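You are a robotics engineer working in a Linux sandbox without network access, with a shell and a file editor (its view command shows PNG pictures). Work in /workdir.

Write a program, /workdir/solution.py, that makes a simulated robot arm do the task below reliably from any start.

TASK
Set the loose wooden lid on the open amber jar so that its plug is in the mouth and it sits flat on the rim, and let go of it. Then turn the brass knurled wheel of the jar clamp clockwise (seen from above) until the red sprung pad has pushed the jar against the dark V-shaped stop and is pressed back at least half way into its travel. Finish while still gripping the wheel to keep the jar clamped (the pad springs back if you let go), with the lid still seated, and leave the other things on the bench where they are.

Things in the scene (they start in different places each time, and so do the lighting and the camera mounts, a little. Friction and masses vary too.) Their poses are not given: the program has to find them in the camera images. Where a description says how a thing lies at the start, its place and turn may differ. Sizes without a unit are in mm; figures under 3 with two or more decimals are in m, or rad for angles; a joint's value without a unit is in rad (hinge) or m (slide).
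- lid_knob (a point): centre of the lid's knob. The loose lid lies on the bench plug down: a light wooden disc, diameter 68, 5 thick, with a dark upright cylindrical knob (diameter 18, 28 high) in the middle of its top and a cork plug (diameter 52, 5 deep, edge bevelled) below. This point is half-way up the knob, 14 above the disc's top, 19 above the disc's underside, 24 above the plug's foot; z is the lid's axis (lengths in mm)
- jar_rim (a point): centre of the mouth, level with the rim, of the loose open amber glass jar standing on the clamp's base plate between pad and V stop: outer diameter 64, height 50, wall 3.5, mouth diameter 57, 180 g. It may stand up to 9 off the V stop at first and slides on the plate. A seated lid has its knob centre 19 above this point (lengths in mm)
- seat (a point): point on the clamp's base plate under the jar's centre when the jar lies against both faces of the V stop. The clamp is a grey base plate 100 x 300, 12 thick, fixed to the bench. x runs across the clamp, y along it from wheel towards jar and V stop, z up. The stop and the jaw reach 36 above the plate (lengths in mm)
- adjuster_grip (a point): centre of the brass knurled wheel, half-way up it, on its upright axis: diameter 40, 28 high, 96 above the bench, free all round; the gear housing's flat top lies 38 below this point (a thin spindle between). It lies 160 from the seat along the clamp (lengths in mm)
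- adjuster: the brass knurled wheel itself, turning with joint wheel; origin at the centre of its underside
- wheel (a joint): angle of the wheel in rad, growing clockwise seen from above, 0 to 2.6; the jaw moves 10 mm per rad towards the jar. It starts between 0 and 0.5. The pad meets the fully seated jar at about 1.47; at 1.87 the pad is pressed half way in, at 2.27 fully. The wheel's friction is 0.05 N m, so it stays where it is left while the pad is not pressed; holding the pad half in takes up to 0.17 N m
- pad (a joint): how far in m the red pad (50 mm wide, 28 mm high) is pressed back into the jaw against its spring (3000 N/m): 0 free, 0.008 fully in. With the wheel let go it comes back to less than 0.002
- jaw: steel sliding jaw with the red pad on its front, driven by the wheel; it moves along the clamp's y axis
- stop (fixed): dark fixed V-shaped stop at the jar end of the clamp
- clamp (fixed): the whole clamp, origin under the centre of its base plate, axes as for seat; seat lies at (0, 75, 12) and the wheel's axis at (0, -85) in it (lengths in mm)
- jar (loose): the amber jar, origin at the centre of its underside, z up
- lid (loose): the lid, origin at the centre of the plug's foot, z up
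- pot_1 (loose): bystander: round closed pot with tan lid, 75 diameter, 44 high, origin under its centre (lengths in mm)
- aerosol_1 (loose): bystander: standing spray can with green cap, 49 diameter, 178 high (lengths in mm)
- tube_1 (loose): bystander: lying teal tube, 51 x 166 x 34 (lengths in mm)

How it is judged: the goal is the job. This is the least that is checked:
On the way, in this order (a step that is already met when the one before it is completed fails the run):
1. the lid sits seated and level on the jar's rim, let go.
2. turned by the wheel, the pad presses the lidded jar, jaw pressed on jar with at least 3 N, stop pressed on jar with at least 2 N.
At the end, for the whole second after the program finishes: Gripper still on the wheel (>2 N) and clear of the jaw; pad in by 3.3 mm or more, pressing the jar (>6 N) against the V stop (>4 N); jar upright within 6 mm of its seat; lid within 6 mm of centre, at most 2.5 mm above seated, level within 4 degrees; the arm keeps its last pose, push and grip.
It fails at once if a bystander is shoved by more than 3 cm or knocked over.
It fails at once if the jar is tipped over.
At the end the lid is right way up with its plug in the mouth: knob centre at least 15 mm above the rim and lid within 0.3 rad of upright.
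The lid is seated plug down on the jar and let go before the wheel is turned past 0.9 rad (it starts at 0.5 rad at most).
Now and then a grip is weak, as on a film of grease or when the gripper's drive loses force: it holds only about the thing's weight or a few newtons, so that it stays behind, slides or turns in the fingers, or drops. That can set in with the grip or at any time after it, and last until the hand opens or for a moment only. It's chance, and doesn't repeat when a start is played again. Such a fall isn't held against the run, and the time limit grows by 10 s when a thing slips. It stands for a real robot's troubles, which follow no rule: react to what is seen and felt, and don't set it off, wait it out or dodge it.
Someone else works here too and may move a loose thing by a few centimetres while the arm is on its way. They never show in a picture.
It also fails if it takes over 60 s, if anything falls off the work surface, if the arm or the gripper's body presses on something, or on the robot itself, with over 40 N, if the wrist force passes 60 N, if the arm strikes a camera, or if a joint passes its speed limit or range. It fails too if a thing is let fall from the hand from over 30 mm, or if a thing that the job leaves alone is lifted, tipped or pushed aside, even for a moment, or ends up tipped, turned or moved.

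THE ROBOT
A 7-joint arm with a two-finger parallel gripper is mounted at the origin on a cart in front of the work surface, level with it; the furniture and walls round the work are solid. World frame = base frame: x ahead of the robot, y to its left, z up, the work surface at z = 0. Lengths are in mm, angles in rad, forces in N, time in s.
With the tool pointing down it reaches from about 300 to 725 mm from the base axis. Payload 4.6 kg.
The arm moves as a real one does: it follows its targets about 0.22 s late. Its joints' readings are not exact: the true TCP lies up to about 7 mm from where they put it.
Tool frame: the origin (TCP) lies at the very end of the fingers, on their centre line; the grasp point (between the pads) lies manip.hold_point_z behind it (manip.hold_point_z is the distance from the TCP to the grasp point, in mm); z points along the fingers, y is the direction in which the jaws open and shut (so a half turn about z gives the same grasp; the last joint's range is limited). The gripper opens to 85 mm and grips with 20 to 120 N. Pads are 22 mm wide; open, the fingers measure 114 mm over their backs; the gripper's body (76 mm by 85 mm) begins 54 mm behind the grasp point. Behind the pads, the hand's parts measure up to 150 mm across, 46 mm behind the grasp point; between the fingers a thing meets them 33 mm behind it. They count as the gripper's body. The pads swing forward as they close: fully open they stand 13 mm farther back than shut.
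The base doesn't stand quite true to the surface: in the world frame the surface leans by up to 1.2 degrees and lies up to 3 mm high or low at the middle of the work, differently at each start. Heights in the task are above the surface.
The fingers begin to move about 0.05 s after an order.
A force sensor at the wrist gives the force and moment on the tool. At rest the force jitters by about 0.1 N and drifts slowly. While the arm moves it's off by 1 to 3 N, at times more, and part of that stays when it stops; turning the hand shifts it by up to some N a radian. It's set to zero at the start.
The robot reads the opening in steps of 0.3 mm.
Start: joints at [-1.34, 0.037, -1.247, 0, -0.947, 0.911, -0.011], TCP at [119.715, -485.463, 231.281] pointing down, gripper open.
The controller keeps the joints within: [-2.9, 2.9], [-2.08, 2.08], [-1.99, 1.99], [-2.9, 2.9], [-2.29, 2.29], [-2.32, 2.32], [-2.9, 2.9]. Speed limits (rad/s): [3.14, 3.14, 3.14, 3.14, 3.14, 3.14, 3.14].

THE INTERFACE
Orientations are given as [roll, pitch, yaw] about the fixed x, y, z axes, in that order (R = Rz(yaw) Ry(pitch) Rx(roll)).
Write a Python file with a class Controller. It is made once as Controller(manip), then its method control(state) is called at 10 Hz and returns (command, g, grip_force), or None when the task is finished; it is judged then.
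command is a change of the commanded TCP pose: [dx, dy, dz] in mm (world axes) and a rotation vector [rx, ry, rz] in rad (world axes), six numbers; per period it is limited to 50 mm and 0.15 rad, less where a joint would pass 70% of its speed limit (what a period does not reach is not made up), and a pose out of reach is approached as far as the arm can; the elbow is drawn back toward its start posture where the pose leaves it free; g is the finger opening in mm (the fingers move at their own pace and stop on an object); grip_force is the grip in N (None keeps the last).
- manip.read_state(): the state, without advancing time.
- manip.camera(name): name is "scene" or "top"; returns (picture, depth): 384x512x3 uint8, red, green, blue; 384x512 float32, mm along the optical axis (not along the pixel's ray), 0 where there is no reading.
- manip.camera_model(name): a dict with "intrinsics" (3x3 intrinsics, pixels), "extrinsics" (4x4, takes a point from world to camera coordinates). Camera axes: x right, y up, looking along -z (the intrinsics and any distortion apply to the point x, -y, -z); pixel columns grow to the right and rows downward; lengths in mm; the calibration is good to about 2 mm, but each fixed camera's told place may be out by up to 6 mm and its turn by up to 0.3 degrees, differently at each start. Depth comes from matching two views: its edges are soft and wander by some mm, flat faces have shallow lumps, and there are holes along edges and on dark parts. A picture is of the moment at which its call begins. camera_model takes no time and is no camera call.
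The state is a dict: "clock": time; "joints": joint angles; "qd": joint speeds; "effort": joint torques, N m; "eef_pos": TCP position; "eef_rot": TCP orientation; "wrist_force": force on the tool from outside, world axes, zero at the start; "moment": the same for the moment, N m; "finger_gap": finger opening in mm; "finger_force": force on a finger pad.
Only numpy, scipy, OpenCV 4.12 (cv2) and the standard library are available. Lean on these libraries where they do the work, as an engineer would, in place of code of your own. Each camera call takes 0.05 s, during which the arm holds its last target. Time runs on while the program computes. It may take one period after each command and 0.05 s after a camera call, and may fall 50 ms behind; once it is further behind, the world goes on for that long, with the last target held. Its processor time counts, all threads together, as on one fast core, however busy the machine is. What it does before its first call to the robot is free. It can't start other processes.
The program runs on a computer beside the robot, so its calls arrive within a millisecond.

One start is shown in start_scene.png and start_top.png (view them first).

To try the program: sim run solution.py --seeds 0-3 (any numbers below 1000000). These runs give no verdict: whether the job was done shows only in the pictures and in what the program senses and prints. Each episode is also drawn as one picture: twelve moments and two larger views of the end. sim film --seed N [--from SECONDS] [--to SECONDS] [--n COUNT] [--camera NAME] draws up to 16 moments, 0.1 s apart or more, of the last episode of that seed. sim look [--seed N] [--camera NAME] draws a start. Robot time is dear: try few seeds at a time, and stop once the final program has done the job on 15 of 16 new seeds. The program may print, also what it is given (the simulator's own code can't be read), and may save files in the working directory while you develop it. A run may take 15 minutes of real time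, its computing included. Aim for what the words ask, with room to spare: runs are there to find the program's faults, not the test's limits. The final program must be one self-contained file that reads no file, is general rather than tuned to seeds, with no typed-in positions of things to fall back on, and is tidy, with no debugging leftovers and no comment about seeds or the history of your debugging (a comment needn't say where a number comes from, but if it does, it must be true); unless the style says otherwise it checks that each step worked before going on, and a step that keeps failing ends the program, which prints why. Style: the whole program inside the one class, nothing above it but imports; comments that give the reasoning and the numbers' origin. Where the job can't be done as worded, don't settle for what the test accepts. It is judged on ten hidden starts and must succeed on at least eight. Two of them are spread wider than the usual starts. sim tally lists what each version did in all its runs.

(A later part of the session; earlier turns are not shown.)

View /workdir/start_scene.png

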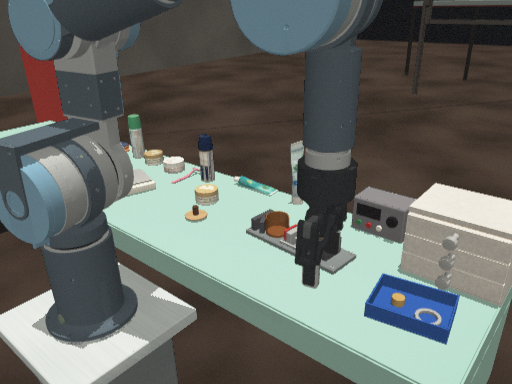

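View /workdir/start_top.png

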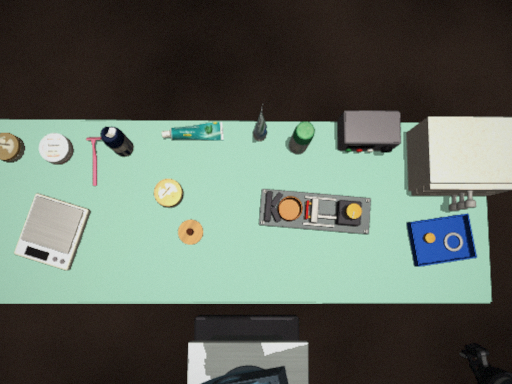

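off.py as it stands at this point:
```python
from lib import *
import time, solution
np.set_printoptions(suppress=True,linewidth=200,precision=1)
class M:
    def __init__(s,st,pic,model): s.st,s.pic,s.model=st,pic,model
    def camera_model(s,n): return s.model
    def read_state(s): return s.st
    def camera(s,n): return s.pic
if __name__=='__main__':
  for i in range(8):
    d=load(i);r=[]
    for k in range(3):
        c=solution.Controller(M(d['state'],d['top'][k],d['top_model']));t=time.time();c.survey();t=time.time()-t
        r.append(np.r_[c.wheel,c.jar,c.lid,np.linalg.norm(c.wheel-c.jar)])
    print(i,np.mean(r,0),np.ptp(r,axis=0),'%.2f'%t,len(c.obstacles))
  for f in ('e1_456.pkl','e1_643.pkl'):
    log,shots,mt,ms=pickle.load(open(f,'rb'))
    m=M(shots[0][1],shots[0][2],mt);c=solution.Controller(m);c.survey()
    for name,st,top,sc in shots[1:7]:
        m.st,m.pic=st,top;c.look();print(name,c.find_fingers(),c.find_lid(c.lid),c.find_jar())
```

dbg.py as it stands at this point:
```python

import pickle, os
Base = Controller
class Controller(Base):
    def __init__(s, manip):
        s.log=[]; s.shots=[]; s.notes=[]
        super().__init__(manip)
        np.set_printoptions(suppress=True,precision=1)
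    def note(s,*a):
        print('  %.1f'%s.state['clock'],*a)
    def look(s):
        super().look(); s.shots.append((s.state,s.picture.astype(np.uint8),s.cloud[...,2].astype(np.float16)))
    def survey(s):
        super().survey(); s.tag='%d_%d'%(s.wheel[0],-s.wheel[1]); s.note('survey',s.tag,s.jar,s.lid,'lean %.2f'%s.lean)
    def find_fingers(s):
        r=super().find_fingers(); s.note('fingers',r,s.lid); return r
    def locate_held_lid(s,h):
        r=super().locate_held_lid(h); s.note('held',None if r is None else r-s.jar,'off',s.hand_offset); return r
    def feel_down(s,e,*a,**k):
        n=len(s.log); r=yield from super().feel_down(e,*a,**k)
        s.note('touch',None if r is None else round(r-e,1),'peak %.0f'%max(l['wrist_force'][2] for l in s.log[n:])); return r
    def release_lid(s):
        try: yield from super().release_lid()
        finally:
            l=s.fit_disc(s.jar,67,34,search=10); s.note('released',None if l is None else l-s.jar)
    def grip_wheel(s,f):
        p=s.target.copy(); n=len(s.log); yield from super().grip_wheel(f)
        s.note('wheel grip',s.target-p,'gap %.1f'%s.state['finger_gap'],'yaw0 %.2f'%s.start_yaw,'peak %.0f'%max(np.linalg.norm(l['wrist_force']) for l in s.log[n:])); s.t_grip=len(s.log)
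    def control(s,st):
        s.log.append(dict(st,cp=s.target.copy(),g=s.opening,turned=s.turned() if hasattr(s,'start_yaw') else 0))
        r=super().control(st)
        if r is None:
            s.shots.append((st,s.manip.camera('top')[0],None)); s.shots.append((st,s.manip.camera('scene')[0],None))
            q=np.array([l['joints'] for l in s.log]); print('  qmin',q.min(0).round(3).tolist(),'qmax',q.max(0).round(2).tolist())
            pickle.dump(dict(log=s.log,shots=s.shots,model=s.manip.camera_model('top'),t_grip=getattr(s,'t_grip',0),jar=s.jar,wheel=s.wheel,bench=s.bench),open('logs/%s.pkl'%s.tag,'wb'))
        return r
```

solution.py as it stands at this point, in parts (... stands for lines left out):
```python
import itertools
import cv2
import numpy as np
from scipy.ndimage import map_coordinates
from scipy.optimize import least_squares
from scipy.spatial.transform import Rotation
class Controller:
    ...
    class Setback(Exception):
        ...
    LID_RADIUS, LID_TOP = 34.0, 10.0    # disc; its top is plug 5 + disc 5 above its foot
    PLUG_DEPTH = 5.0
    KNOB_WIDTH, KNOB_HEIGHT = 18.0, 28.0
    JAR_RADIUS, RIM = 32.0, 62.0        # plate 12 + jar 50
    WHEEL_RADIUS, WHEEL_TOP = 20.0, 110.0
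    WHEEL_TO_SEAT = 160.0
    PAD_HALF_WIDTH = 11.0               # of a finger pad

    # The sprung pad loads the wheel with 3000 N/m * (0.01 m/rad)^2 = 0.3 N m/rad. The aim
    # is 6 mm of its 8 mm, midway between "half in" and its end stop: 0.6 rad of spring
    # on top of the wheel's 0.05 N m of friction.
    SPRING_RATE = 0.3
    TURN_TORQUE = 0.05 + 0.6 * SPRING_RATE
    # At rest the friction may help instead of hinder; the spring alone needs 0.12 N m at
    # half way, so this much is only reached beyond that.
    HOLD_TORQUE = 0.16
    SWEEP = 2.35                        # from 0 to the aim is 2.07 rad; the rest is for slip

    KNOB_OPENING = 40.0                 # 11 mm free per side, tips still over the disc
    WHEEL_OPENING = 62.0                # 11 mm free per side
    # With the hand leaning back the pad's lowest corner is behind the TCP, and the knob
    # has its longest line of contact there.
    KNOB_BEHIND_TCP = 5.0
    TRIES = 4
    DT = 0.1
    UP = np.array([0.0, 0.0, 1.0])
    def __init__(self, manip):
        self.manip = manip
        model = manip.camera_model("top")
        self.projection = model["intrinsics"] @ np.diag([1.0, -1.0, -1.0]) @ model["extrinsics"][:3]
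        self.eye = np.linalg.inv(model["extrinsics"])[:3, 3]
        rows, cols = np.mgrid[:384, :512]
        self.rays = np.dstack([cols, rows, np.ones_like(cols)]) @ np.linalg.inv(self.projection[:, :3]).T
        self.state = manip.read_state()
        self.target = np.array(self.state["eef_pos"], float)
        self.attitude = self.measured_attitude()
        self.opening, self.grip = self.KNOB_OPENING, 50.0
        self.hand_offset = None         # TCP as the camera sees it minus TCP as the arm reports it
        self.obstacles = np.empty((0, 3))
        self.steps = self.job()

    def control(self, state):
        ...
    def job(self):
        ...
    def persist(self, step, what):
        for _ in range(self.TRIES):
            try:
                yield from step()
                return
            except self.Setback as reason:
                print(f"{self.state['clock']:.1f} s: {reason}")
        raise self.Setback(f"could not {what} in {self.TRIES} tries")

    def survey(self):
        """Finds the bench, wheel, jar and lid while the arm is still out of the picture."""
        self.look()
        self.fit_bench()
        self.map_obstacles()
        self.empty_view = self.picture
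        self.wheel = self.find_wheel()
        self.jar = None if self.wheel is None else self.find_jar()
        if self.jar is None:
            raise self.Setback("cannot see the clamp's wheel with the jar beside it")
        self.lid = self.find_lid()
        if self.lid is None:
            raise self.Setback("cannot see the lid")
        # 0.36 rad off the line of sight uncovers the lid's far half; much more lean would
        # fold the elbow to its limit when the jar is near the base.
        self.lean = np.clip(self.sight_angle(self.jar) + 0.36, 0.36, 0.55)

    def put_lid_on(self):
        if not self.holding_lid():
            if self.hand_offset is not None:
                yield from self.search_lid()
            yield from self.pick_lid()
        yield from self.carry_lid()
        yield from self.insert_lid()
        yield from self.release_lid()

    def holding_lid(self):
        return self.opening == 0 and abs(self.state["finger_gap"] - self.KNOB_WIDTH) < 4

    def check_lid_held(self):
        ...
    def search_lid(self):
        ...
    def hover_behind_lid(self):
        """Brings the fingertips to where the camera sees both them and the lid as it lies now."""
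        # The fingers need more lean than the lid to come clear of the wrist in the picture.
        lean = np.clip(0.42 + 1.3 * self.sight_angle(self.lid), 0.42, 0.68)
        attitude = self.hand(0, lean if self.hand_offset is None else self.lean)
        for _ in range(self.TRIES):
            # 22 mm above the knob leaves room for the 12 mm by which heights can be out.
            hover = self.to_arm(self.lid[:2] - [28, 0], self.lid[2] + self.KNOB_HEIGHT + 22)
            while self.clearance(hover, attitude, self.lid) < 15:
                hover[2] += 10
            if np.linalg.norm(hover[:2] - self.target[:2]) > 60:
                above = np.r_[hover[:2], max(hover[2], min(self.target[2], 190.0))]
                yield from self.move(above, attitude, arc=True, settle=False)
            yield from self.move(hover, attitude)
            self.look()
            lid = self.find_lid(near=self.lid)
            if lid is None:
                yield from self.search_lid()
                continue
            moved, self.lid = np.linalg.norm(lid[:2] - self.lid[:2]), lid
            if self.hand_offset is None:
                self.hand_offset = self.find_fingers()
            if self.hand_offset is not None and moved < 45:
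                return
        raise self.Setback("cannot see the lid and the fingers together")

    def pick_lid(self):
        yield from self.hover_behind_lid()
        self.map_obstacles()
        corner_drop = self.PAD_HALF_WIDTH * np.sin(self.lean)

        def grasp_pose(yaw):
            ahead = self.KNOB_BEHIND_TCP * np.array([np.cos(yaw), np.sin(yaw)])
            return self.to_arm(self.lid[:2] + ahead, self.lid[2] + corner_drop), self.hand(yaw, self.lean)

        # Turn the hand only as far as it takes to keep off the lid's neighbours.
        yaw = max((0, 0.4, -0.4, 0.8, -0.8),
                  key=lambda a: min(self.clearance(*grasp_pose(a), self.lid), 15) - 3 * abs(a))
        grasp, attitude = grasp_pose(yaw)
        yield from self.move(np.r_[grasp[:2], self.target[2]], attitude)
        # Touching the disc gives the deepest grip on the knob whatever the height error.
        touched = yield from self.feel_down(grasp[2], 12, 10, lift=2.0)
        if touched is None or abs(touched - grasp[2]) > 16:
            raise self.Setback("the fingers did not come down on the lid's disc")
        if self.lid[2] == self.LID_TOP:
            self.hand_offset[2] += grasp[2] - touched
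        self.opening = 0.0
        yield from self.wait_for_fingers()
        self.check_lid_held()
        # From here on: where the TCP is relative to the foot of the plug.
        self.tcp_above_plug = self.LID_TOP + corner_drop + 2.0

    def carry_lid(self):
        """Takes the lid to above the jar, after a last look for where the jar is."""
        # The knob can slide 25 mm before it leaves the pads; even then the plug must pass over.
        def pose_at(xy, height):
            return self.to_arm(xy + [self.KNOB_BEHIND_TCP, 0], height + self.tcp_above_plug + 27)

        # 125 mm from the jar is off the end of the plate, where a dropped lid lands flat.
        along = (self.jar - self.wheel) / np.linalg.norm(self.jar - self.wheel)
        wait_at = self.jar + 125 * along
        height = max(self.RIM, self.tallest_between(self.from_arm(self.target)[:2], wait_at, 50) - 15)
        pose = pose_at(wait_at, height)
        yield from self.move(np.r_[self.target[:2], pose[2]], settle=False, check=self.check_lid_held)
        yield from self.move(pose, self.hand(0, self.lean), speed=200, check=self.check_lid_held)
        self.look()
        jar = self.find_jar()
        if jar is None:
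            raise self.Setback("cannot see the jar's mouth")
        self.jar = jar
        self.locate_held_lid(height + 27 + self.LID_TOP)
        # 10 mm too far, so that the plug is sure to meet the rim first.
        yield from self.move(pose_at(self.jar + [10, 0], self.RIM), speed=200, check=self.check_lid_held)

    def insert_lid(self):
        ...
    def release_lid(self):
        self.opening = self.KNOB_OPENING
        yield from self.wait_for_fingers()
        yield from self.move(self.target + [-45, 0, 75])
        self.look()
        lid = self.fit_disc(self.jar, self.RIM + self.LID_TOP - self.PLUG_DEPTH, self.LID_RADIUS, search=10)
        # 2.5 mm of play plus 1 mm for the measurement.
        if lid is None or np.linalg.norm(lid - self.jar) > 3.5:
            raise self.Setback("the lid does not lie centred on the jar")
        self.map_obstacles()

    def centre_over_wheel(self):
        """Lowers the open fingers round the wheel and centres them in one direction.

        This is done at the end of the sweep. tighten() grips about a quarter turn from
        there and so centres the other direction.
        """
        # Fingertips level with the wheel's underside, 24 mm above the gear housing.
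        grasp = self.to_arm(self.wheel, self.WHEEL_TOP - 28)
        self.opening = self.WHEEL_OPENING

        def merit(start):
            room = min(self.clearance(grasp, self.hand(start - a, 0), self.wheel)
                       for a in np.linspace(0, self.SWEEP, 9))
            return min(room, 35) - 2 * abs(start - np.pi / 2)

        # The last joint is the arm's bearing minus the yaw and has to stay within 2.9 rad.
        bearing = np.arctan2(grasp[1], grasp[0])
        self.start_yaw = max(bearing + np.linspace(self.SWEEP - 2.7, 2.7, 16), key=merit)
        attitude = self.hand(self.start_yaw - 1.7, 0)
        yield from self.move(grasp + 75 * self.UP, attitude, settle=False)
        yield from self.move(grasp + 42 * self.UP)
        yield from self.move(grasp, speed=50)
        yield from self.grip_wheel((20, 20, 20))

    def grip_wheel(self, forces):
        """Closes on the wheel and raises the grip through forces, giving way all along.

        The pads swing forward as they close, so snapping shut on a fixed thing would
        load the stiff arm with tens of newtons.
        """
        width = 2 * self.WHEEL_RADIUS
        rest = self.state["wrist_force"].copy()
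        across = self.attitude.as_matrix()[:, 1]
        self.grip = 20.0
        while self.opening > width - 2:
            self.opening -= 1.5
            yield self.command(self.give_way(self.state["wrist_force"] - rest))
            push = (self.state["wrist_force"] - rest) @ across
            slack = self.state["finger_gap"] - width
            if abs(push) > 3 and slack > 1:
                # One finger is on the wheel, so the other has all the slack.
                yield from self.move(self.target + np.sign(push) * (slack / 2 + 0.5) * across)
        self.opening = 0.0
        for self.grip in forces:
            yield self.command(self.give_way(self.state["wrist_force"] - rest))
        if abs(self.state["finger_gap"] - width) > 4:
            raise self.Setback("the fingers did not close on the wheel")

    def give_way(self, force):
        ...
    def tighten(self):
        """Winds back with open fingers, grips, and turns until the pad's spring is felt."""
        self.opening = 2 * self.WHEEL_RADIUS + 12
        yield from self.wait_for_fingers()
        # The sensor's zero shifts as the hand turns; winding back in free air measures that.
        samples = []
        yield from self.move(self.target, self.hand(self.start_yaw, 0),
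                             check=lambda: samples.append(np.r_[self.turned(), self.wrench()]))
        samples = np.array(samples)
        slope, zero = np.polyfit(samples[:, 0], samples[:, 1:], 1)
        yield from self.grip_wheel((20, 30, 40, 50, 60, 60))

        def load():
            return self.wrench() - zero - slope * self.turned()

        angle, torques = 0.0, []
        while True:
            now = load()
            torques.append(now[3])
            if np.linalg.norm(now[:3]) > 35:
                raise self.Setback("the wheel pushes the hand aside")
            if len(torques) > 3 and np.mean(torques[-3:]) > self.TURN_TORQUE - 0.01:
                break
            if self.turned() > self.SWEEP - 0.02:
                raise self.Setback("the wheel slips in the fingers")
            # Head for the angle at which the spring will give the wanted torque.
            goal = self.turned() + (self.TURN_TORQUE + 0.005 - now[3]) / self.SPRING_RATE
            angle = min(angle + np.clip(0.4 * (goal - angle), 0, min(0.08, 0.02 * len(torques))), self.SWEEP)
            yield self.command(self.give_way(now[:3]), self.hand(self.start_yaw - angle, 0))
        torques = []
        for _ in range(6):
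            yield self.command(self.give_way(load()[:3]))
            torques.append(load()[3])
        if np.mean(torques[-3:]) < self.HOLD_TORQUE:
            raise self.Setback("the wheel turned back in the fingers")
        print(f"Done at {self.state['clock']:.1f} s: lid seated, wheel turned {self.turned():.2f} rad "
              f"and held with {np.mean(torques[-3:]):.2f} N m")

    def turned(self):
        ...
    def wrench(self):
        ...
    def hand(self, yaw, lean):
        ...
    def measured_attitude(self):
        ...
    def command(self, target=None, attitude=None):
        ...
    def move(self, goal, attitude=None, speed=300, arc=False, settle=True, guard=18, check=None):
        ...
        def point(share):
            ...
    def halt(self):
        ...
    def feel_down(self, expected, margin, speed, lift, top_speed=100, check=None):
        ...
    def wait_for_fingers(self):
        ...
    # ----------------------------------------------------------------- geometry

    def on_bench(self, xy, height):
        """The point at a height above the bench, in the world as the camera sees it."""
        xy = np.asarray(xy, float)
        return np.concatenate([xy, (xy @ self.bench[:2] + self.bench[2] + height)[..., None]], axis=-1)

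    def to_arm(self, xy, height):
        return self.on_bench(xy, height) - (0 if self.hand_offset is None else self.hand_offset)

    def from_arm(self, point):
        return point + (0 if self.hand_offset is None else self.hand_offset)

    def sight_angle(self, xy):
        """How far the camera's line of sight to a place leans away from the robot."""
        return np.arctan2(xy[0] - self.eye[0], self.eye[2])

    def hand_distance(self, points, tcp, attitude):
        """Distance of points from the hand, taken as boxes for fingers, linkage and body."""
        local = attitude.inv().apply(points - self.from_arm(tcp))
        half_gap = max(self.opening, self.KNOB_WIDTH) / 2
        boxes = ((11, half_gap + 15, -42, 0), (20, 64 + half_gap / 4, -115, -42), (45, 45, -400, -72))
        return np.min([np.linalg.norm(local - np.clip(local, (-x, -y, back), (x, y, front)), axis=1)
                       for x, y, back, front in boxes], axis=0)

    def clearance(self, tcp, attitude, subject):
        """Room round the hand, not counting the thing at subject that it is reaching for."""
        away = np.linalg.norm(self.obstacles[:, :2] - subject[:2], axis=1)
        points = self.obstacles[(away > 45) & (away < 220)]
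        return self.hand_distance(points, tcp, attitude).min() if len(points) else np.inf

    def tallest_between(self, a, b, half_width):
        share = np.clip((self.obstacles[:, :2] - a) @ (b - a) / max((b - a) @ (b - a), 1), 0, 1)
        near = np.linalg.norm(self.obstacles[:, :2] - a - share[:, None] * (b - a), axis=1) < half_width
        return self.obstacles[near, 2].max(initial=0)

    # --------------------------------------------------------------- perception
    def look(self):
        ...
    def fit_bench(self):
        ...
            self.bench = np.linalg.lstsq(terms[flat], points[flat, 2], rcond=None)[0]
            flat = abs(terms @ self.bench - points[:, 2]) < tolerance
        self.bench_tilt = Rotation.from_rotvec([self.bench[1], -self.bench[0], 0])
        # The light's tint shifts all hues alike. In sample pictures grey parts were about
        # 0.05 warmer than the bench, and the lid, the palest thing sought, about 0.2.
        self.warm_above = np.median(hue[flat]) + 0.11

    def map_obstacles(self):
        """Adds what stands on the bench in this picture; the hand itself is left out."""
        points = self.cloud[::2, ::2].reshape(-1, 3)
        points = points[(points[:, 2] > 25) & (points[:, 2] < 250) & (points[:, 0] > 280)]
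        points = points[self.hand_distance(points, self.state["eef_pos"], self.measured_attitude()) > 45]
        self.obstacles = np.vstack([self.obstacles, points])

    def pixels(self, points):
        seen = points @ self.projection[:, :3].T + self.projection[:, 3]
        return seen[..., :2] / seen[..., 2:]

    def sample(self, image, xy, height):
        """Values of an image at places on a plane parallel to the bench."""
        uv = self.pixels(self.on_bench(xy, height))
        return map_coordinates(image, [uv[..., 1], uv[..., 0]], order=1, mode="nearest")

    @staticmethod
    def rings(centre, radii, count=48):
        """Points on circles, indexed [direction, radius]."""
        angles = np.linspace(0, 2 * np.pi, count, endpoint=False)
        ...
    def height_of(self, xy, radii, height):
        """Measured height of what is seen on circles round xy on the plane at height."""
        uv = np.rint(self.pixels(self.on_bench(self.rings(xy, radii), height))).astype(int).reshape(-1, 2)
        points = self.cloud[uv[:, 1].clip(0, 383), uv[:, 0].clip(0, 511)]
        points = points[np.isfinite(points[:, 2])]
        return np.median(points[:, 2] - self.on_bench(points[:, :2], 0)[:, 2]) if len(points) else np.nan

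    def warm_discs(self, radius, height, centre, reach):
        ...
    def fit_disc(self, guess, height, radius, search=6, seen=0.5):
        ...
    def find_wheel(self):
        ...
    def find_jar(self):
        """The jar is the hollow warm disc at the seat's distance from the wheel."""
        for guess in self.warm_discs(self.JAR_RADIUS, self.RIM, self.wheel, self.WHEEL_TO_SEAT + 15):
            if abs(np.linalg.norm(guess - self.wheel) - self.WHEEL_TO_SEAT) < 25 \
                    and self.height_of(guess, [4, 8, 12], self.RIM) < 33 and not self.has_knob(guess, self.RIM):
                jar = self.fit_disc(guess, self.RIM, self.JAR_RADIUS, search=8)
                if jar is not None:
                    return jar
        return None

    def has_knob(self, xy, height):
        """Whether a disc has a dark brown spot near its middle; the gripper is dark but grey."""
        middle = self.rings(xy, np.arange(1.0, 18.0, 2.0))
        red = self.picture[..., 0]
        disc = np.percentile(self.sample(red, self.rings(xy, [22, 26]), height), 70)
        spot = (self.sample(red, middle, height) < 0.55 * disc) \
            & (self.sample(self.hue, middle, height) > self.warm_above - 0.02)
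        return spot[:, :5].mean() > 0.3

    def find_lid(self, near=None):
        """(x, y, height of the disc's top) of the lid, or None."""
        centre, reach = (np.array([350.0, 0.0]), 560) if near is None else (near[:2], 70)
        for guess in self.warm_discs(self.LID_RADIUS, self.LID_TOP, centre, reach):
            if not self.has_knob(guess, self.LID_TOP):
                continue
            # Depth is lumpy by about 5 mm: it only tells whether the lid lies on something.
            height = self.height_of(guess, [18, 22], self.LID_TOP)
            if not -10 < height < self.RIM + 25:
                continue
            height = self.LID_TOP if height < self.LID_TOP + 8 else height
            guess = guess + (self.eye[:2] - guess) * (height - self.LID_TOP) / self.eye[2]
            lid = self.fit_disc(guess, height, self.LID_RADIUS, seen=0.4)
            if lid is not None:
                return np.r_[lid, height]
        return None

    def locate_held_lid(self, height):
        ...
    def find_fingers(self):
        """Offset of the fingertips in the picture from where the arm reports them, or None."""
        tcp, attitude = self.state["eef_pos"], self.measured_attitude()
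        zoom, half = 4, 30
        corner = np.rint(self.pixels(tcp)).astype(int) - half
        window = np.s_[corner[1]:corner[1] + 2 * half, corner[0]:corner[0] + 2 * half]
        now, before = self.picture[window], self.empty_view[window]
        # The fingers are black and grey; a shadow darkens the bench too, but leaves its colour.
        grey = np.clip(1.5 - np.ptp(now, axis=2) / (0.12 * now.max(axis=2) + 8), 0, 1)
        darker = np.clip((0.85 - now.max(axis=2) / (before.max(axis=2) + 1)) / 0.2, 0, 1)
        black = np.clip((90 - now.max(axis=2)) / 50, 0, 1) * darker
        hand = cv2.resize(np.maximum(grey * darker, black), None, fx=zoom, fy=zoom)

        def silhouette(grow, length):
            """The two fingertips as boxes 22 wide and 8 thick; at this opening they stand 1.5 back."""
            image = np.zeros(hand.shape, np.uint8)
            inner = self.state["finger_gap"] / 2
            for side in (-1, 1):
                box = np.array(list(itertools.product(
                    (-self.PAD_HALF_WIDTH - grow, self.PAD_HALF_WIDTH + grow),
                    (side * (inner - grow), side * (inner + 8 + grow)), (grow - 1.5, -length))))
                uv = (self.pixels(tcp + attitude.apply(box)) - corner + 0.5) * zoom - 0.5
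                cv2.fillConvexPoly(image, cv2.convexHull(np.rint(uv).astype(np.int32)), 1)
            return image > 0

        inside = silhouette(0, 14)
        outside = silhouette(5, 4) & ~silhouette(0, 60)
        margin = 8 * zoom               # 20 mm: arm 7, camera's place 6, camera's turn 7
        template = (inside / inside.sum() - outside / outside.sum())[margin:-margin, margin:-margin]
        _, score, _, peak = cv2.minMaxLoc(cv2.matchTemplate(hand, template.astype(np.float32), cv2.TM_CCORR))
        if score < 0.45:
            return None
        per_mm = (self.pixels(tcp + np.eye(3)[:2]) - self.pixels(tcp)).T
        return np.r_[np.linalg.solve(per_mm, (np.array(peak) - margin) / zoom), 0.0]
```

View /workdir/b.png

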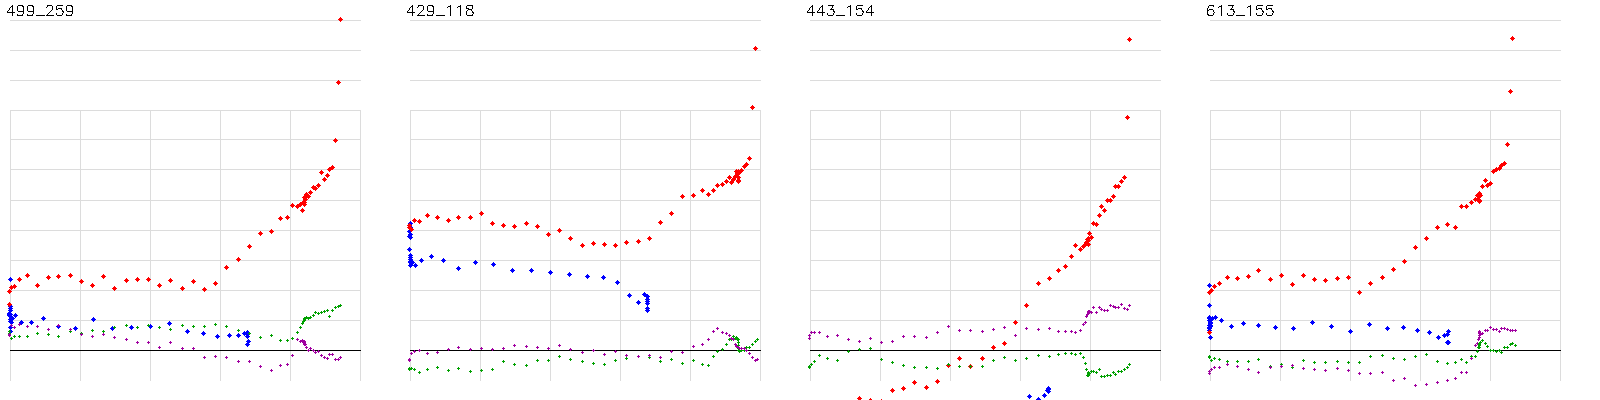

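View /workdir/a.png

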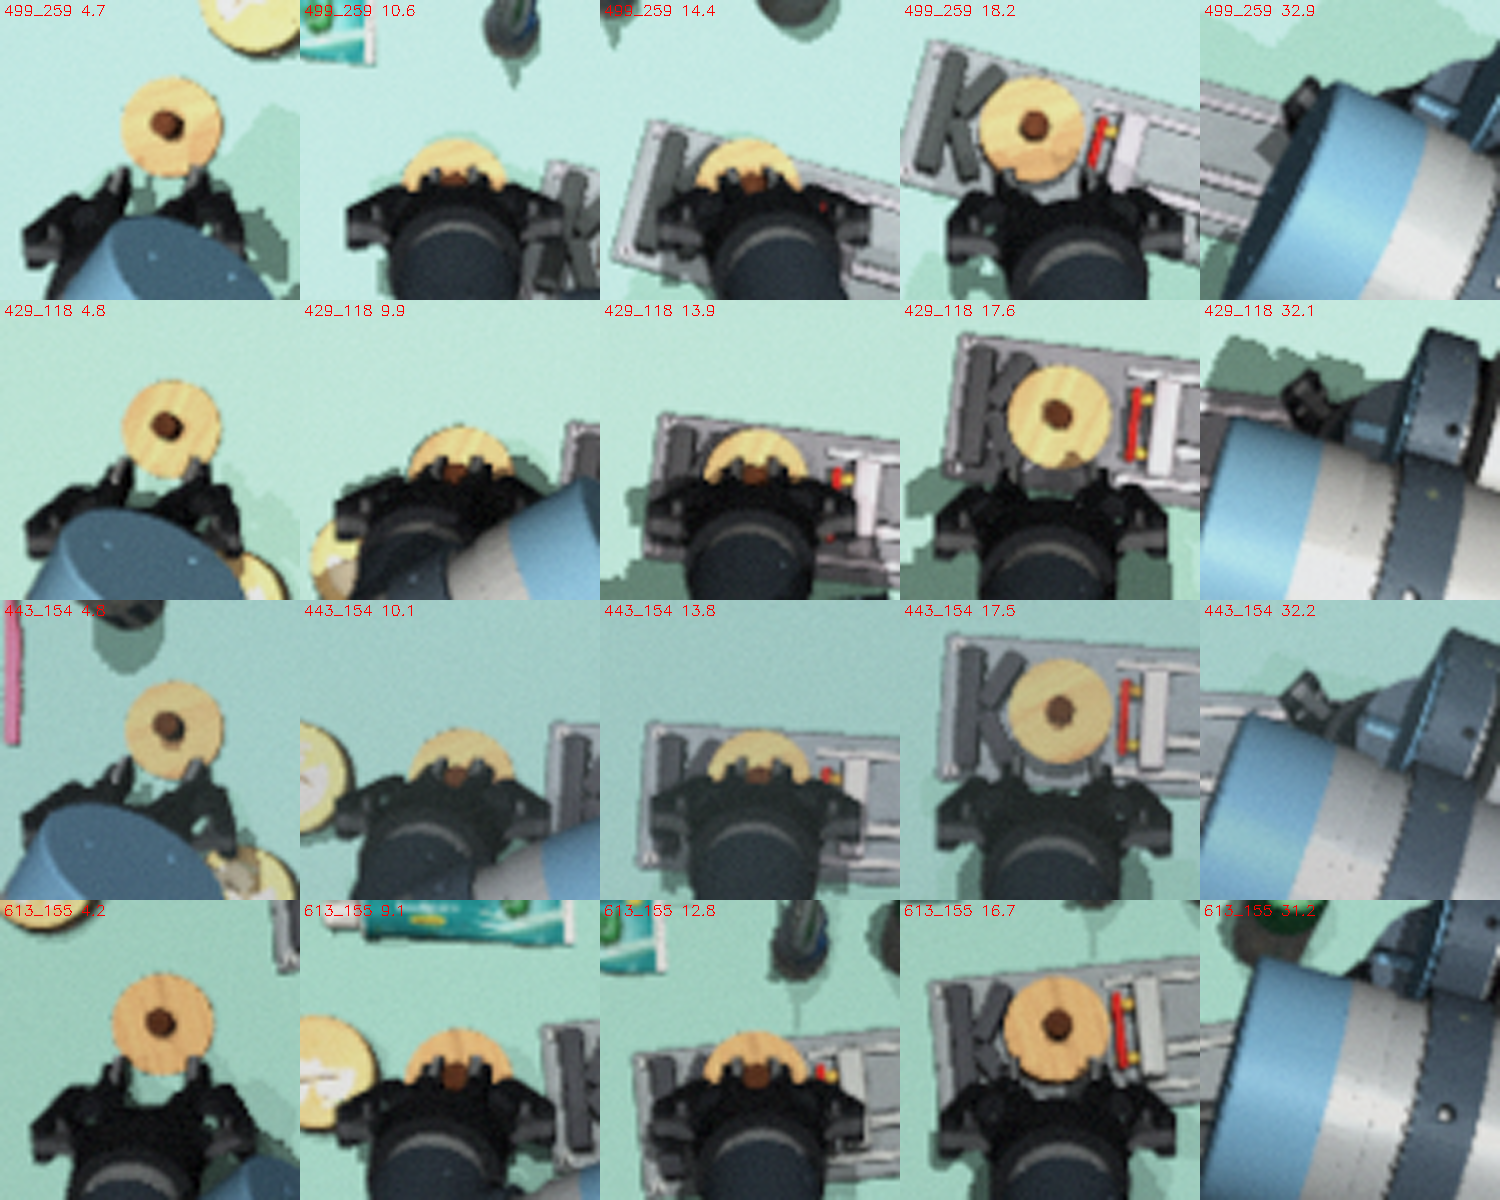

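```bash
cd /workdir; cat > seat.py <<'E'
from off import *
import glob,sys
from scipy.optimize import minimize
def seat_of(c):
    # clamp axis from the plate's long edges (grey against the green bench)
    f=c.picture; g=(f[...,1]-f[...,0])/(f.sum(2)+30)
    a0=np.arctan2(*(c.jar-c.wheel)[::-1]);s=np.linspace(-40,205,50);o=np.arange(40,60,.25);E=[]
    u=np.array([np.cos(a0),np.sin(a0)]);n=np.array([-u[1],u[0]])
    for side in(1,-1):
        v=c.sample(g,c.wheel+s[:,None,None]*u+side*o[None,:,None]*n,9)
        E.append(side*o[(v[:,12:]-v[:,:-12]).argmax(1)+6])
    m=(E[0]+E[1])/2;k=np.polyfit(s,m,1);ok=abs(np.polyval(k,s)-m)<1;k=np.polyfit(s[ok],m[ok],1)
    return c.wheel+160*u+np.polyval(k,160)*n,u,n
tiles=[]
for f in (['logs/%s.pkl'%t for t in sys.argv[1:]] or sorted(glob.glob('logs/*.pkl'))):
    d=pickle.load(open(f,'rb'));st,im,z=d['shots'][0]
    m=M(st,(im,np.ones((384,512),np.float32)),d['model']);c=solution.Controller(m);c.look();c.bench=d['bench'];c.wheel=d['wheel'];c.jar=c.fit_disc(d['jar'],62,32,search=10)
    seat,u,n=seat_of(c);m.pic=(d['shots'][-2][1],m.pic[1]);c.look();l=c.fit_disc(seat,67,34,seen=0.25)
    print(f,'jar start',np.array([(c.jar-seat)@n,(c.jar-seat)@u]),'lid end',None if l is None else np.array([(l-seat)@n,(l-seat)@u]))
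E
python3 seat.py
```

```text
logs/429_118.pkl jar start [ 1.4 -1.1] lid end [1.4 0.4]
logs/443_154.pkl jar start [-1.3 -6.1] lid end [0.6 0.7]
logs/498_133.pkl jar start [ 1.2 -2.5] lid end [0.6 1.6]
logs/499_259.pkl jar start [-1.7 -5.6] lid end [ 0.7 -1.6]
logs/509_152.pkl jar start [-1.5 -8.1] lid end [ 0.9 -0.8]
logs/528_180.pkl jar start [ 0.1 -7.6] lid end [ 3.  -1.1]
logs/613_155.pkl jar start [-0.1 -3.8] lid end [ 1.3 -0.8]
```

```bash
cd /workdir; cat > marg.py <<'E'
from off import *
np.set_printoptions(precision=2)
for i in range(8):
    d=load(i);c=solution.Controller(M(d['state'],d['top'][1],d['top_model']));c.survey()
    print(i,'thr %.2f'%c.warm_above)
    for g in c.warm_discs(34,10,np.array([350.,0]),560):
        red=c.picture[...,0];disc=np.percentile(c.sample(red,c.rings(g,[22,26]),10),70)
        m=c.rings(g,[1,3,5,7,9]);r=c.sample(red,m,10)/disc
        rg=(c.picture[...,0]-c.picture[...,1])/(c.picture.sum(2)+30)
        print('   ',g,'dark30 %.2f'%np.percentile(r,30),'rg in %.2f ring %.2f'%(np.percentile(c.sample(rg,m,10),70),np.median(c.sample(rg,c.rings(g,[22,26]),10))),'hue %.2f'%np.median(c.sample(c.hue,c.rings(g,[22,26]),10)),'h',np.array([c.height_of(g,r,10) for r in([4,8,12],[18,22],[28,31])]).round(),'LID' if np.linalg.norm(g-c.lid[:2])<8 else '')
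import glob
for f in sorted(glob.glob('logs/*.pkl')):
    d=pickle.load(open(f,'rb'));st,im,z=d['shots'][0]
    m=M(st,(im,np.ones((384,512),np.float32)),d['model']);c=solution.Controller(m);c.look();c.bench=d['bench'];j=c.fit_disc(d['jar'],62,32,search=10)
    m.pic=(d['shots'][2][1],m.pic[1]);c.look()
    print(f,d['jar']-j,max(s for s in np.arange(.3,1.01,.05) if c.fit_disc(j,62,32,seen=s) is not None))
E
python3 marg.py
```

```text
0 thr 0.07
    [456. 371.] dark30 0.29 rg in 0.18 ring 0.08 hue 0.20 h [21.  9.  7.] LID
    [513.5  -1.5] dark30 0.99 rg in 0.19 ring 0.19 hue 0.33 h [18. 19. 31.] 
    [ 511. -174.] dark30 1.27 rg in 0.11 ring -0.00 hue -0.01 h [103.  80.  46.] 
1 thr 0.06
    [643.5 201. ] dark30 0.27 rg in 0.18 ring 0.07 hue 0.18 h [29. 14.  7.] LID
    [533.5  21. ] dark30 1.00 rg in 0.21 ring 0.21 hue 0.36 h [20. 19. 31.] 
    [ 501.  -151.5] dark30 1.14 rg in 0.08 ring -0.01 hue -0.01 h [104.  61.  43.] 
2 thr 0.06
    [608.5 166. ] dark30 0.31 rg in 0.17 ring 0.09 hue 0.18 h [25. 11.  8.] LID
    [ 566. -119.] dark30 1.00 rg in 0.17 ring 0.17 hue 0.31 h [20. 24. 38.] 
    [ 503.5 -289. ] dark30 1.18 rg in 0.08 ring -0.00 hue 0.01 h [106.  88.  33.] 
3 thr 0.05
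    [366. 271.] dark30 0.31 rg in 0.18 ring 0.07 hue 0.16 h [22. 12.  9.] LID
    [541. -29.] dark30 1.00 rg in 0.11 ring 0.11 hue 0.21 h [16. 23. 34.] 
    [ 533.5 -201.5] dark30 1.21 rg in 0.09 ring -0.00 hue -0.02 h [107.  70.  43.] 
    [ 776.  -226.5] dark30 0.93 rg in 0.08 ring 0.07 hue 0.11 h [-495. -495. -499.] 
4 thr 0.07
    [451.  41.] dark30 1.00 rg in 0.14 ring 0.14 hue 0.26 h [19. 20. 29.] 
    [538.5 283.5] dark30 0.36 rg in 0.19 ring 0.03 hue 0.14 h [25. 12.  7.] LID
    [ 431.  -136.5] dark30 1.20 rg in -0.00 ring 0.00 hue -0.01 h [106.  74.  40.] 
5 thr 0.06
    [536. 261.] dark30 0.33 rg in 0.19 ring 0.04 hue 0.15 h [23. 11.  7.] LID
    [ 551.  -116.5] dark30 1.00 rg in 0.17 ring 0.17 hue 0.30 h [21. 21. 35.] 
    [ 498.5 -286.5] dark30 1.24 rg in 0.05 ring -0.01 hue -0.00 h [112. 101.  55.] 
    [ 771.  -226.5] dark30 0.93 rg in 0.08 ring 0.07 hue 0.11 h [-497. -500. -499.] 
6 thr 0.05
    [451.   1.] dark30 0.99 rg in 0.13 ring 0.13 hue 0.23 h [14. 17. 27.] 
    [576.  303.5] dark30 0.31 rg in 0.07 ring 0.03 hue 0.13 h [17.  9.  6.] LID
    [ 441. -174.] dark30 1.22 rg in 0.04 ring -0.02 hue -0.03 h [107.  72.  51.] 
7 thr 0.05
    [511.  153.5] dark30 0.38 rg in 0.20 ring 0.08 hue 0.19 h [21. 10.  8.] LID
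    [608.5   1. ] dark30 1.00 rg in 0.16 ring 0.16 hue 0.28 h [13. 17. 33.] 
    [ 623.5 -174. ] dark30 1.20 rg in 0.03 ring -0.00 hue 0.00 h [110.  96.  57.] 
    [778.5 -71.5] dark30 0.95 rg in 0.08 ring 0.08 hue 0.11 h [-506. -503. -502.] 
logs/429_118.pkl [0.05 0.03] 0.7999999999999998
logs/443_154.pkl [-0.13  0.05] 0.7999999999999998
logs/498_133.pkl [ 0.31 -0.35] 0.5999999999999999
logs/499_259.pkl [ 0.12 -0.04] 0.8999999999999999
logs/509_152.pkl [-0.    0.08] 0.8499999999999999
logs/528_180.pkl [ 0.07 -0.02] 0.95
logs/613_155.pkl [-0.04 -0.02] 0.95
```

```bash
cd /workdir; python3 - <<'E'
s=open('solution.py').read()
def rep(a,b):
    global s
    assert s.count(a)==1,(s.count(a),a)
    s=s.replace(a,b)
def between(a,b,new):
    global s
    i=s.index(a);j=s.index(b,i);s=s[:i]+new+s[j:]
between('    # The sprung pad loads','    KNOB_OPENING','''    # The sprung pad loads the wheel with 3000 N/m * (0.01 m/rad)^2 = 0.3 N m/rad. The aim is
    # 6.3 mm of its 8 mm, between "half in" and its end stop: 0.63 rad of spring on top of
    # the wheel's 0.05 N m of friction.
    SPRING_RATE = 0.3
    TURN_TORQUE = 0.05 + 0.63 * SPRING_RATE
    # At rest the friction's share may fade; more than the 0.17 N m of "half in" must remain.
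    HOLD_TORQUE = 0.18

''')
rep('''                yield from self.search_lid()
            yield from self.pick_lid()
''','''                yield from self.search_lid()
                if self.lid_is_seated():
                    return
            yield from self.pick_lid()
''')
rep('''        return self.opening == 0 and abs(self.state["finger_gap"] - self.KNOB_WIDTH) < 4
''','''        return self.opening == 0 and abs(self.state["finger_gap"] - self.KNOB_WIDTH) < 8

    def lid_is_seated(self):
        """Whether the last picture shows the lid so well centred that its plug must be in."""
        top = self.RIM + self.LID_TOP - self.PLUG_DEPTH
        lid = self.fit_disc(self.jar, top, self.LID_RADIUS, search=10)
        # 2.5 mm of play plus 1 mm for the measurement.
        return lid is not None and np.linalg.norm(lid - self.jar) < 3.5 \\
            and self.height_of(lid, [18, 22], top) > top - 15
''')
between('        lid = self.fit_disc(self.jar, self.RIM + self.LID_TOP - self.PLUG_DEPTH','        self.map_obstacles()','''        if not self.lid_is_seated():
            raise self.Setback("the lid does not lie centred on the jar")
''')
between('        # The fingers need more lean','        for _ in range(self.TRIES):\n            # 22','')
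rep('''        for _ in range(self.TRIES):
            # 22 mm''','''        for attempt in range(self.TRIES):
            # Until they have been seen, the fingers lean more, to come clear of the wrist in the picture.
            lean = np.clip(0.42 + 1.3 * self.sight_angle(self.lid), 0.42, 0.68) + 0.07 * attempt
            attitude = self.hand(0, lean if self.hand_offset is None else self.lean)
            # 22 mm''')
rep('''        self.opening = 0.0
        yield from self.wait_for_fingers()
        self.check_lid_held()
        # From here on: where the TCP is relative to the foot of the plug.
        self.tcp_above_plug = self.LID_TOP + corner_drop + 2.0
''','''        self.tcp_above_plug = self.LID_TOP + corner_drop + 2.0
        self.opening = 0.0
        yield from self.wait_for_fingers()
        self.check_lid_held()
''')
rep("wait_at, 50) - 15)","wait_at, 50))")
rep('''        jar = self.find_jar()
        if jar is None:
            raise self.Setback("cannot see the jar's mouth")
        self.jar = jar
''','''        jar = self.find_jar()
        if jar is not None:             # else the wrist hides it, and the last sighting stands
            self.jar = jar
''')
between('        def merit(start):','        yield from self.move(grasp + 75','''        def room(start, sweep):
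            return min(self.clearance(grasp, self.hand(start - a, 0), self.wheel)
                       for a in np.linspace(0, sweep, 10))

        # 2.6 rad covers the 2.1 rad from the wheel's zero to the aim, with some slip. Beside
        # something tall it takes several shorter sweeps, between which the wheel stays put.
        bearing = np.arctan2(grasp[1], grasp[0])
        for self.sweep in (2.6, 2.0, 1.5, 1.1):
            # The last joint is the arm's bearing minus the yaw; it is kept 0.2 from its limits.
            starts = bearing + np.linspace(self.sweep - 2.7, 2.7, 16)
            self.start_yaw = max(starts, key=lambda a: min(room(a, self.sweep), 35) - 2 * abs(a - np.pi / 2))
            if room(self.start_yaw, self.sweep) > 10:
                break
        else:
            raise self.Setback("there is no room to turn the hand at the wheel")
        attitude = self.hand(self.start_yaw - min(self.sweep, np.pi / 2), 0)
''')
rep('''        This is done at the end of the sweep. tighten() grips about a quarter turn from
        there and so centres the other direction.''','''        This is done a quarter turn from where tighten() grips, which centres the other
        direction; the hand then turns about the wheel's own axis.''')
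rep('''            if self.turned() > self.SWEEP - 0.02:
                raise self.Setback("the wheel slips in the fingers")''','''            if self.turned() > self.sweep - 0.02:
                raise self.Setback("the hand has turned as far as it can without feeling the spring")''')
rep("self.SWEEP)\n            yield self.command(self.give","self.sweep)\n            yield self.command(self.give")
rep('''        if np.mean(torques[-3:]) < self.HOLD_TORQUE:
            raise self.Setback("the wheel turned back in the fingers")''','''        if np.mean(torques[-3:]) < self.HOLD_TORQUE or self.state["finger_force"] < self.grip / 2:
            raise self.Setback("the grip does not hold the wheel")''')
between('    def hand_distance','    def tallest_between','''    def hand_boxes(self):
        """Fingers, linkage and body as (lowest, highest) corners in the tool frame."""
        half_gap = max(self.opening, self.KNOB_WIDTH) / 2
        sizes = ((11, half_gap + 15, -42, 0), (20, 64 + half_gap / 4, -115, -42), (45, 45, -400, -72))
        return [np.array([(-x, -y, back), (x, y, front)]) for x, y, back, front in sizes]

    def clearance(self, tcp, attitude, subject):
        """Room round the hand, not counting the thing at subject that it is reaching for."""
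        away = np.linalg.norm(self.obstacles[:, :2] - subject[:2], axis=1)
        points = self.obstacles[(away > 45) & (away < 220)]
        local = (points - self.from_arm(tcp)) @ attitude.as_matrix()
        return min(np.linalg.norm(local - np.clip(local, *box), axis=1).min(initial=np.inf)
                   for box in self.hand_boxes())

''')
rep("return self.obstacles[near, 2].max(initial=0)","return self.heights(self.obstacles[near]).max(initial=0)")
rep('''    def to_arm(self''','''    def heights(self, points):
        return points[:, 2] - self.on_bench(points[:, :2], 0)[:, 2]

    def to_arm(self''')
rep("np.median(points[:, 2] - self.on_bench(points[:, :2], 0)[:, 2])","np.median(self.heights(points))")
between('    def map_obstacles','    def pixels','''    def map_obstacles(self):
        """Adds what stands on the bench in this picture, leaving out the arm and its soft edges."""
        arm = (self.cloud[..., 2] > 250).astype(np.uint8)
        for box in self.hand_boxes():
            corners = self.box_pixels(box, self.from_arm(self.state["eef_pos"]))
            cv2.fillConvexPoly(arm, cv2.convexHull(np.rint(corners).astype(np.int32)), 1)
        points = self.cloud[::2, ::2][cv2.dilate(arm, np.ones((15, 15), np.uint8))[::2, ::2] == 0]
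        self.obstacles = np.vstack([self.obstacles, points[(points[:, 2] > 25) & (points[:, 0] > 280)]])

    def box_pixels(self, box, tcp):
        """Where the corners of a box in the tool frame appear in the picture."""
        corners = np.array(list(itertools.product(*np.transpose(box))))
        return self.pixels(tcp + self.measured_attitude().apply(corners))

''')
between('                box = np.array(list(itertools.product(\n','                cv2.fillConvexPoly(image','''                box = [(-self.PAD_HALF_WIDTH - grow, side * (inner - grow), -length),
                       (self.PAD_HALF_WIDTH + grow, side * (inner + 8 + grow), grow - 1.5)]
                uv = (self.box_pixels(box, tcp) - corner + 0.5) * zoom - 0.5
''')
rep('''tcp, attitude = self.state["eef_pos"], self.measured_attitude()
        zoom''','''tcp = self.state["eef_pos"]
        zoom''')
between('''            if abs(np.linalg.norm(guess - self.wheel)''','''                if jar is not None:
                    return jar''','''            if abs(np.linalg.norm(guess - self.wheel) - self.WHEEL_TO_SEAT) < 25 and self.is_hollow(guess):
                jar = self.fit_disc(guess, self.RIM, self.JAR_RADIUS, search=8, seen=0.4)
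''')
rep('''    def has_knob(self''','''    def is_hollow(self, xy):
        # Soft depth shows the jar's thin rim only 10 to 20 mm above its floor (sample pictures).
        return self.height_of(xy, [28, 31], self.RIM) > self.height_of(xy, [4, 8, 12], self.RIM) + 3

    def has_knob(self''')
between('        middle = self.rings(xy, np.arange(1.0, 18.0','    def find_lid','''        middle = self.rings(xy, [1, 3, 5, 7, 9])
        red = self.picture[..., 0]
        disc = np.percentile(self.sample(red, self.rings(xy, [22, 26]), height), 70)
        # In sample pictures the knob had under 0.4 of the disc's brightness.
        spot = (self.sample(red, middle, height) < 0.55 * disc) \\
            & (self.sample(self.hue, middle, height) > self.warm_above - 0.04)
        return spot.mean() > 0.25

''')
rep('''            if not -10 < height < self.RIM + 25:
                continue
''','''            in_jar = np.linalg.norm(guess - self.jar) < 20 and height < self.RIM - 20
            if in_jar or not -10 < height < self.RIM + 25:
                continue
''')
open('solution.py','w').write(s)
d=open('dbg.py').read()
d=d.replace("    def control(s,st):","""    def centre_over_wheel(s):
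        yield from super().centre_over_wheel()
        s.note('sweep',s.sweep,'room',np.array([s.clearance(s.target,s.hand(s.start_yaw-a,0),s.wheel) for a in np.linspace(0,s.sweep,6)]))
    def find_lid(s,near=None):
        r=super().find_lid(near)
        if getattr(s,'hand_offset',None) is not None: s.note('find_lid',r,'rel jar',None if r is None else r[:2]-s.jar)
        return r
    def control(s,st):""")
d=d.replace("q=np.array([l['joints']","w=np.array([l['finger_force']*1.0 if l['g']==0 and 10<l['finger_gap'] else 99 for l in s.log]); print('  weak-drive periods',int((w<15).sum()))\n            q=np.array([l['joints']")
open('dbg.py','w').write(d)
E
python3 off.py
cat > inject.py <<'E'

Dbg = Controller
class Controller(Dbg):
    # fault injection: let the knob slide out once at a chosen distance from the jar; let the wheel slip once
    def survey(s):
        super().survey(); s.drop_at=DROP[int(s.wheel[0])%len(DROP)] if not isinstance(DROP,dict) else DROP[min(DROP,key=lambda k:abs(k-s.wheel[0]))]; s.dropped=0; s.slipped=0
    def control(s,st):
        r=super().control(st)
        if r is None: return r
        c,g,f=r
        if s.holding_lid() and not s.dropped and np.linalg.norm(s.from_arm(st['eef_pos'])[:2]-s.jar)<s.drop_at and st['eef_pos'][2]>40:
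            s.dropped=1; s.note('INJECT drop',s.from_arm(st['eef_pos'])[:2]-s.jar)
        if 0<s.dropped<4: s.dropped+=1; g=19.5
        if getattr(s,'t_grip',0) and s.opening==0 and s.grip==60 and not s.slipped and s.turned()>SLIP: s.slipped=1; s.note('INJECT slip')
        if s.slipped==1:
            if s.opening>0: s.slipped=2
            else: g=40.3
        return c,g,f
E
(cat solution.py dbg.py; echo; echo "DROP={509:200,498:95,528:55,503:16}; SLIP=1.65"; cat inject.py) > dev.py; sim run dev.py --seeds 0-3
```

```text
0 [ 509.9 -152.4  510.5   -0.5  456.5  370.2   10.   151.9] [0.  0.  0.1 0.1 0.  0.1 0.  0.1] 0.26 4438
1 [ 498.4 -133.7  528.9   20.9  644.3  200.6   10.   157.5] [0.  0.  0.  0.1 0.1 0.1 0.  0.1] 0.19 4395
2 [ 503.  -262.5  561.2 -115.4  609.5  166.6   10.   158.1] [0.1 0.1 0.2 0.2 0.  0.  0.  0.1] 0.23 4573
3 [ 528.8 -180.3  535.4  -28.   366.4  271.9   10.   152.4] [0.1 0.  0.  0.  0.  0.  0.  0. ] 0.21 4547
4 [ 429.6 -118.9  449.9   38.7  538.9  282.8   10.   158.8] [0.  0.  0.1 0.  0.  0.1 0.  0. ] 0.21 4304
5 [ 499.4 -259.2  546.5 -112.2  536.   261.9   10.   154.4] [0.1 0.  0.  0.  0.  0.  0.  0. ] 0.26 4579
6 [ 443.8 -154.3  450.3   -0.6  576.7  304.7   10.   153.9] [0.  0.1 0.1 0.1 0.1 0.1 0.  0.1] 0.18 4226
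7 [ 613.5 -155.1  601.8    0.6  511.   153.2   10.   156.1] [0.1 0.2 0.1 0.  0.1 0.  0.  0.1] 0.18 4633
t45 [-8.9  2.6  0. ] [456.2 370.2  10. ] [510.5  -0.5]
t60 [-9.5  1.9  0. ] [456.3 370.1  10. ] [510.4  -0.5]
closed [-7.  0.  0.] [456.5 370.2  10. ] [510.5  -0.5]
touch [-7.3 -0.7  0. ] [456.5 370.2  10. ] [510.5  -0.6]
jar [-11.7   8.4   0. ] [456.5 370.2  10. ] [510.5  -0.5]
wheel [-11.   13.9   0. ] [456.4 370.2  10. ] [510.5  -0.5]
t45 None [661.2 191.4  10. ] [528.9  20.8]
t60 [-2.1 -2.   0. ] [661.2 191.6  10. ] [529.   20.9]
closed [-0.8 -2.6  0. ] [661.  191.5  10. ] [528.9  20.8]
touch [-0.8 -2.1  0. ] [661.  191.4  10. ] [528.9  20.9]
jar [-1.9  2.   0. ] [661.  191.5  10. ] [528.9  20.8]
wheel [-5.2  8.1  0. ] [661.  191.5  10. ] [528.9  20.9]
seed 0: ran (45.12 s, 0.07 s of it while the program computed)
  peaks (forces smoothed over 0.04 s; joint_speed as a share of its limit): {'wrist_N': 15.07, 'joint_speed': 0.34}
  printed:
      0.0 survey 502_262 [ 561.1 -115.3] [609.5 166.6  10. ] lean 0.47
      4.4 fingers [-3.3 -2.6  0. ] [609.6 166.5  10. ]
      7.8 touch 1.2 peak 6
      10.1 held [ 44.4 121. ] off [-3.6  0.9 -1.2]
      11.2 INJECT drop [15.8  1.7]
      12.0 touch 24.9 peak 14
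      12.0 held [9.3 2.1] off [-5.2  3.1 -1.2]
    12.7 s: the lid is not in the fingers
      13.6 find_lid None rel jar None
      15.3 find_lid [ 570.3 -114.1   71. ] rel jar [8.4 1.6]
      17.7 find_lid [ 570.4 -113.8   73. ] rel jar [8.5 1.9]
      21.4 touch -3.6 peak 8
      23.5 held [ 46.4 112.1] off [-4.4  1.  -1.2]
      27.4 touch -2.3 peak 7
      27.4 held [9.9 1.8] off [-5.2  3.1 -1.2]
      29.0 touch 5.1 peak 5
    29.0 s: the plug did not go into the mouth
      30.8 held [ 47.3 113.5] off [-4.4  1.2 -1.2]
      34.8 touch -2.3 peak 7
      34.8 held [9.9 1.7] off [-5.1  3.2 -1.2]
      36.4 touch 5.1 peak 5
    36.4 s: the plug did not go into the mouth
      38.2 held [ 46.8 113.4] off [-4.4  1.  -1.2]
      42.1 touch -2.2 peak 7
      42.1 held [10.2  1.8] off [-4.9  3.2 -1.2]
      43.7 touch 5.1 peak 5
    43.7 s: the plug did not go into the mouth
    Giving up at 43.7 s: could not seat the lid in 4 tries
      weak-drive periods 8
      qmin [-1.34, -0.356, -1.972, -0.363, -1.0, -0.027, -1.158] qmax [0.49, 0.08, -1.25, 0.44, -0.7, 0.91, 0.67]
seed 1: ran (51.97 s, 0.07 s of it while the program computed)
  peaks (forces smoothed over 0.04 s; joint_speed as a share of its limit): {'wrist_N': 13.47, 'joint_speed': 0.52}
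  printed:
      0.0 survey 509_152 [510.5  -0.5] [456.5 370.1  10. ] lean 0.42
      5.0 fingers [-8.2  1.9  0. ] [456.4 370.1  10. ]
      8.4 touch 1.4 peak 12
      10.5 INJECT drop [ -7.2 184.9]
    11.4 s: the lid is not in the fingers
      12.3 find_lid None rel jar None
      14.2 find_lid [507.7 125.8  10. ] rel jar [ -2.8 126.3]
      17.1 find_lid [507.6 125.9  10. ] rel jar [ -2.9 126.4]
      20.9 touch 0.3 peak 12
      23.2 held [  2.1 129.5] off [-6.6  6.3 -1.7]
      26.9 touch 1.1 peak 12
      26.9 held [10.7  2.1] off [-6.5  8.6 -1.7]
      29.2 touch 0.5 peak 11
      30.6 released [-0.1 -0.2]
      35.7 wheel grip [ 0.1 -1.   0.3] gap 39.5 yaw0 1.65 peak 9
      35.7 sweep 2.6 room [60.5 59.1 59.4 59.8 63.3 65. ]
      39.6 wheel grip [ 0.4 -0.1  0.5] gap 38.7 yaw0 1.65 peak 10
      42.1 INJECT slip
    43.6 s: the hand has turned as far as it can without feeling the spring
      48.6 wheel grip [-0.5  0.   0.7] gap 38.7 yaw0 1.65 peak 15
    Done at 50.6 s: lid seated, wheel turned 0.47 rad and held with 0.23 N m
      weak-drive periods 23
      qmin [-1.34, -0.512, -1.976, -0.42, -1.138, 0.053, -1.964] qmax [1.0, 0.23, -1.24, 0.31, -0.7, 0.91, 1.49]
seed 2: ran (16.35 s)
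  peaks (forces smoothed over 0.04 s; joint_speed as a share of its limit): {'wrist_N': 9.66, 'joint_speed': 0.38}; upsets: ['lid was moved 19 mm at 3.0 s']
  printed:
      0.0 survey 498_133 [528.9  20.9] [644.3 200.5  10. ] lean 0.46
      4.5 fingers [-0.7 -2.   0. ] [661.  191.4  10. ]
      7.6 touch 4.3 peak 10
      9.8 held [ 24.8 126.1] off [-0.3  1.1 -4.3]
      10.3 INJECT drop [25.2 84.9]
    11.2 s: the lid is not in the fingers
      12.2 find_lid None rel jar None
      13.9 find_lid None rel jar None
    13.9 s: cannot see a lid lying knob up
      14.2 find_lid None rel jar None
      14.4 find_lid None rel jar None
    14.4 s: cannot see a lid lying knob up
      14.7 find_lid None rel jar None
      14.9 find_lid None rel jar None
    14.9 s: cannot see a lid lying knob up
    Giving up at 14.9 s: could not seat the lid in 4 tries
      weak-drive periods 6
      qmin [-1.34, -0.431, -1.954, -0.477, -1.06, 0.045, -0.9] qmax [0.54, 0.24, -1.25, 0.38, -0.59, 0.91, 0.82]
seed 3: ran (46.1 s)
  peaks (forces smoothed over 0.04 s; joint_speed as a share of its limit): {'wrist_N': 11.43, 'joint_speed': 0.4}; upsets: ['lid was moved 25 mm at 2.4 s']
  printed:
      0.0 survey 528_180 [535.4 -28. ] [366.3 271.9  10. ] lean 0.47
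      4.5 fingers [ -4.6 -10.4   0. ] [353.8 293.3  10. ]
      8.3 touch -3.8 peak 12
      11.2 held [  2.9 129.7] off [-6.8 -6.   3.8]
      11.9 INJECT drop [12.7 44.8]
    12.8 s: the lid is not in the fingers
      13.8 find_lid None rel jar None
      15.5 find_lid [544.3 -24.5  74.5] rel jar [8.9 3.5]
      17.9 find_lid [544.1 -24.4  75.2] rel jar [8.6 3.6]
      21.6 touch -3.7 peak 7
      23.7 held [  4.7 122.5] off [-4.7 -5.3  3.8]
      27.6 touch -0.7 peak 10
      27.6 held [11.1  2.4] off [-4.5 -2.7  3.8]
      29.5 touch 3.3 peak 10
    29.5 s: the plug did not go into the mouth
      31.3 held [  6.6 121.9] off [-4.5 -4.9  3.8]
      35.1 touch -0.7 peak 10
      35.1 held [10.5  2.2] off [-4.9 -2.5  3.8]
      37.1 touch 3.3 peak 9
    37.1 s: the plug did not go into the mouth
      38.9 held [  8.3 121.7] off [-4.5 -4.9  3.8]
      42.8 touch -0.7 peak 10
      42.8 held [11.   2.1] off [-4.4 -2.6  3.8]
      44.7 touch 3.2 peak 9
    44.7 s: the plug did not go into the mouth
    Giving up at 44.7 s: could not seat the lid in 4 tries
      weak-drive periods 8
      qmin [-1.34, -0.57, -1.985, -0.503, -1.423, -0.197, -1.006] qmax [1.17, 0.04, -1.25, 0.42, -0.95, 0.91, 1.36]
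seed 0 drawn, picture: /workdir/pics/film_21_0.png
seed 1 drawn, picture: /workdir/pics/film_21_1.png
seed 2 drawn, picture: /workdir/pics/film_21_2.png
seed 3 drawn, picture: /workdir/pics/film_21_3.png
4 run
```

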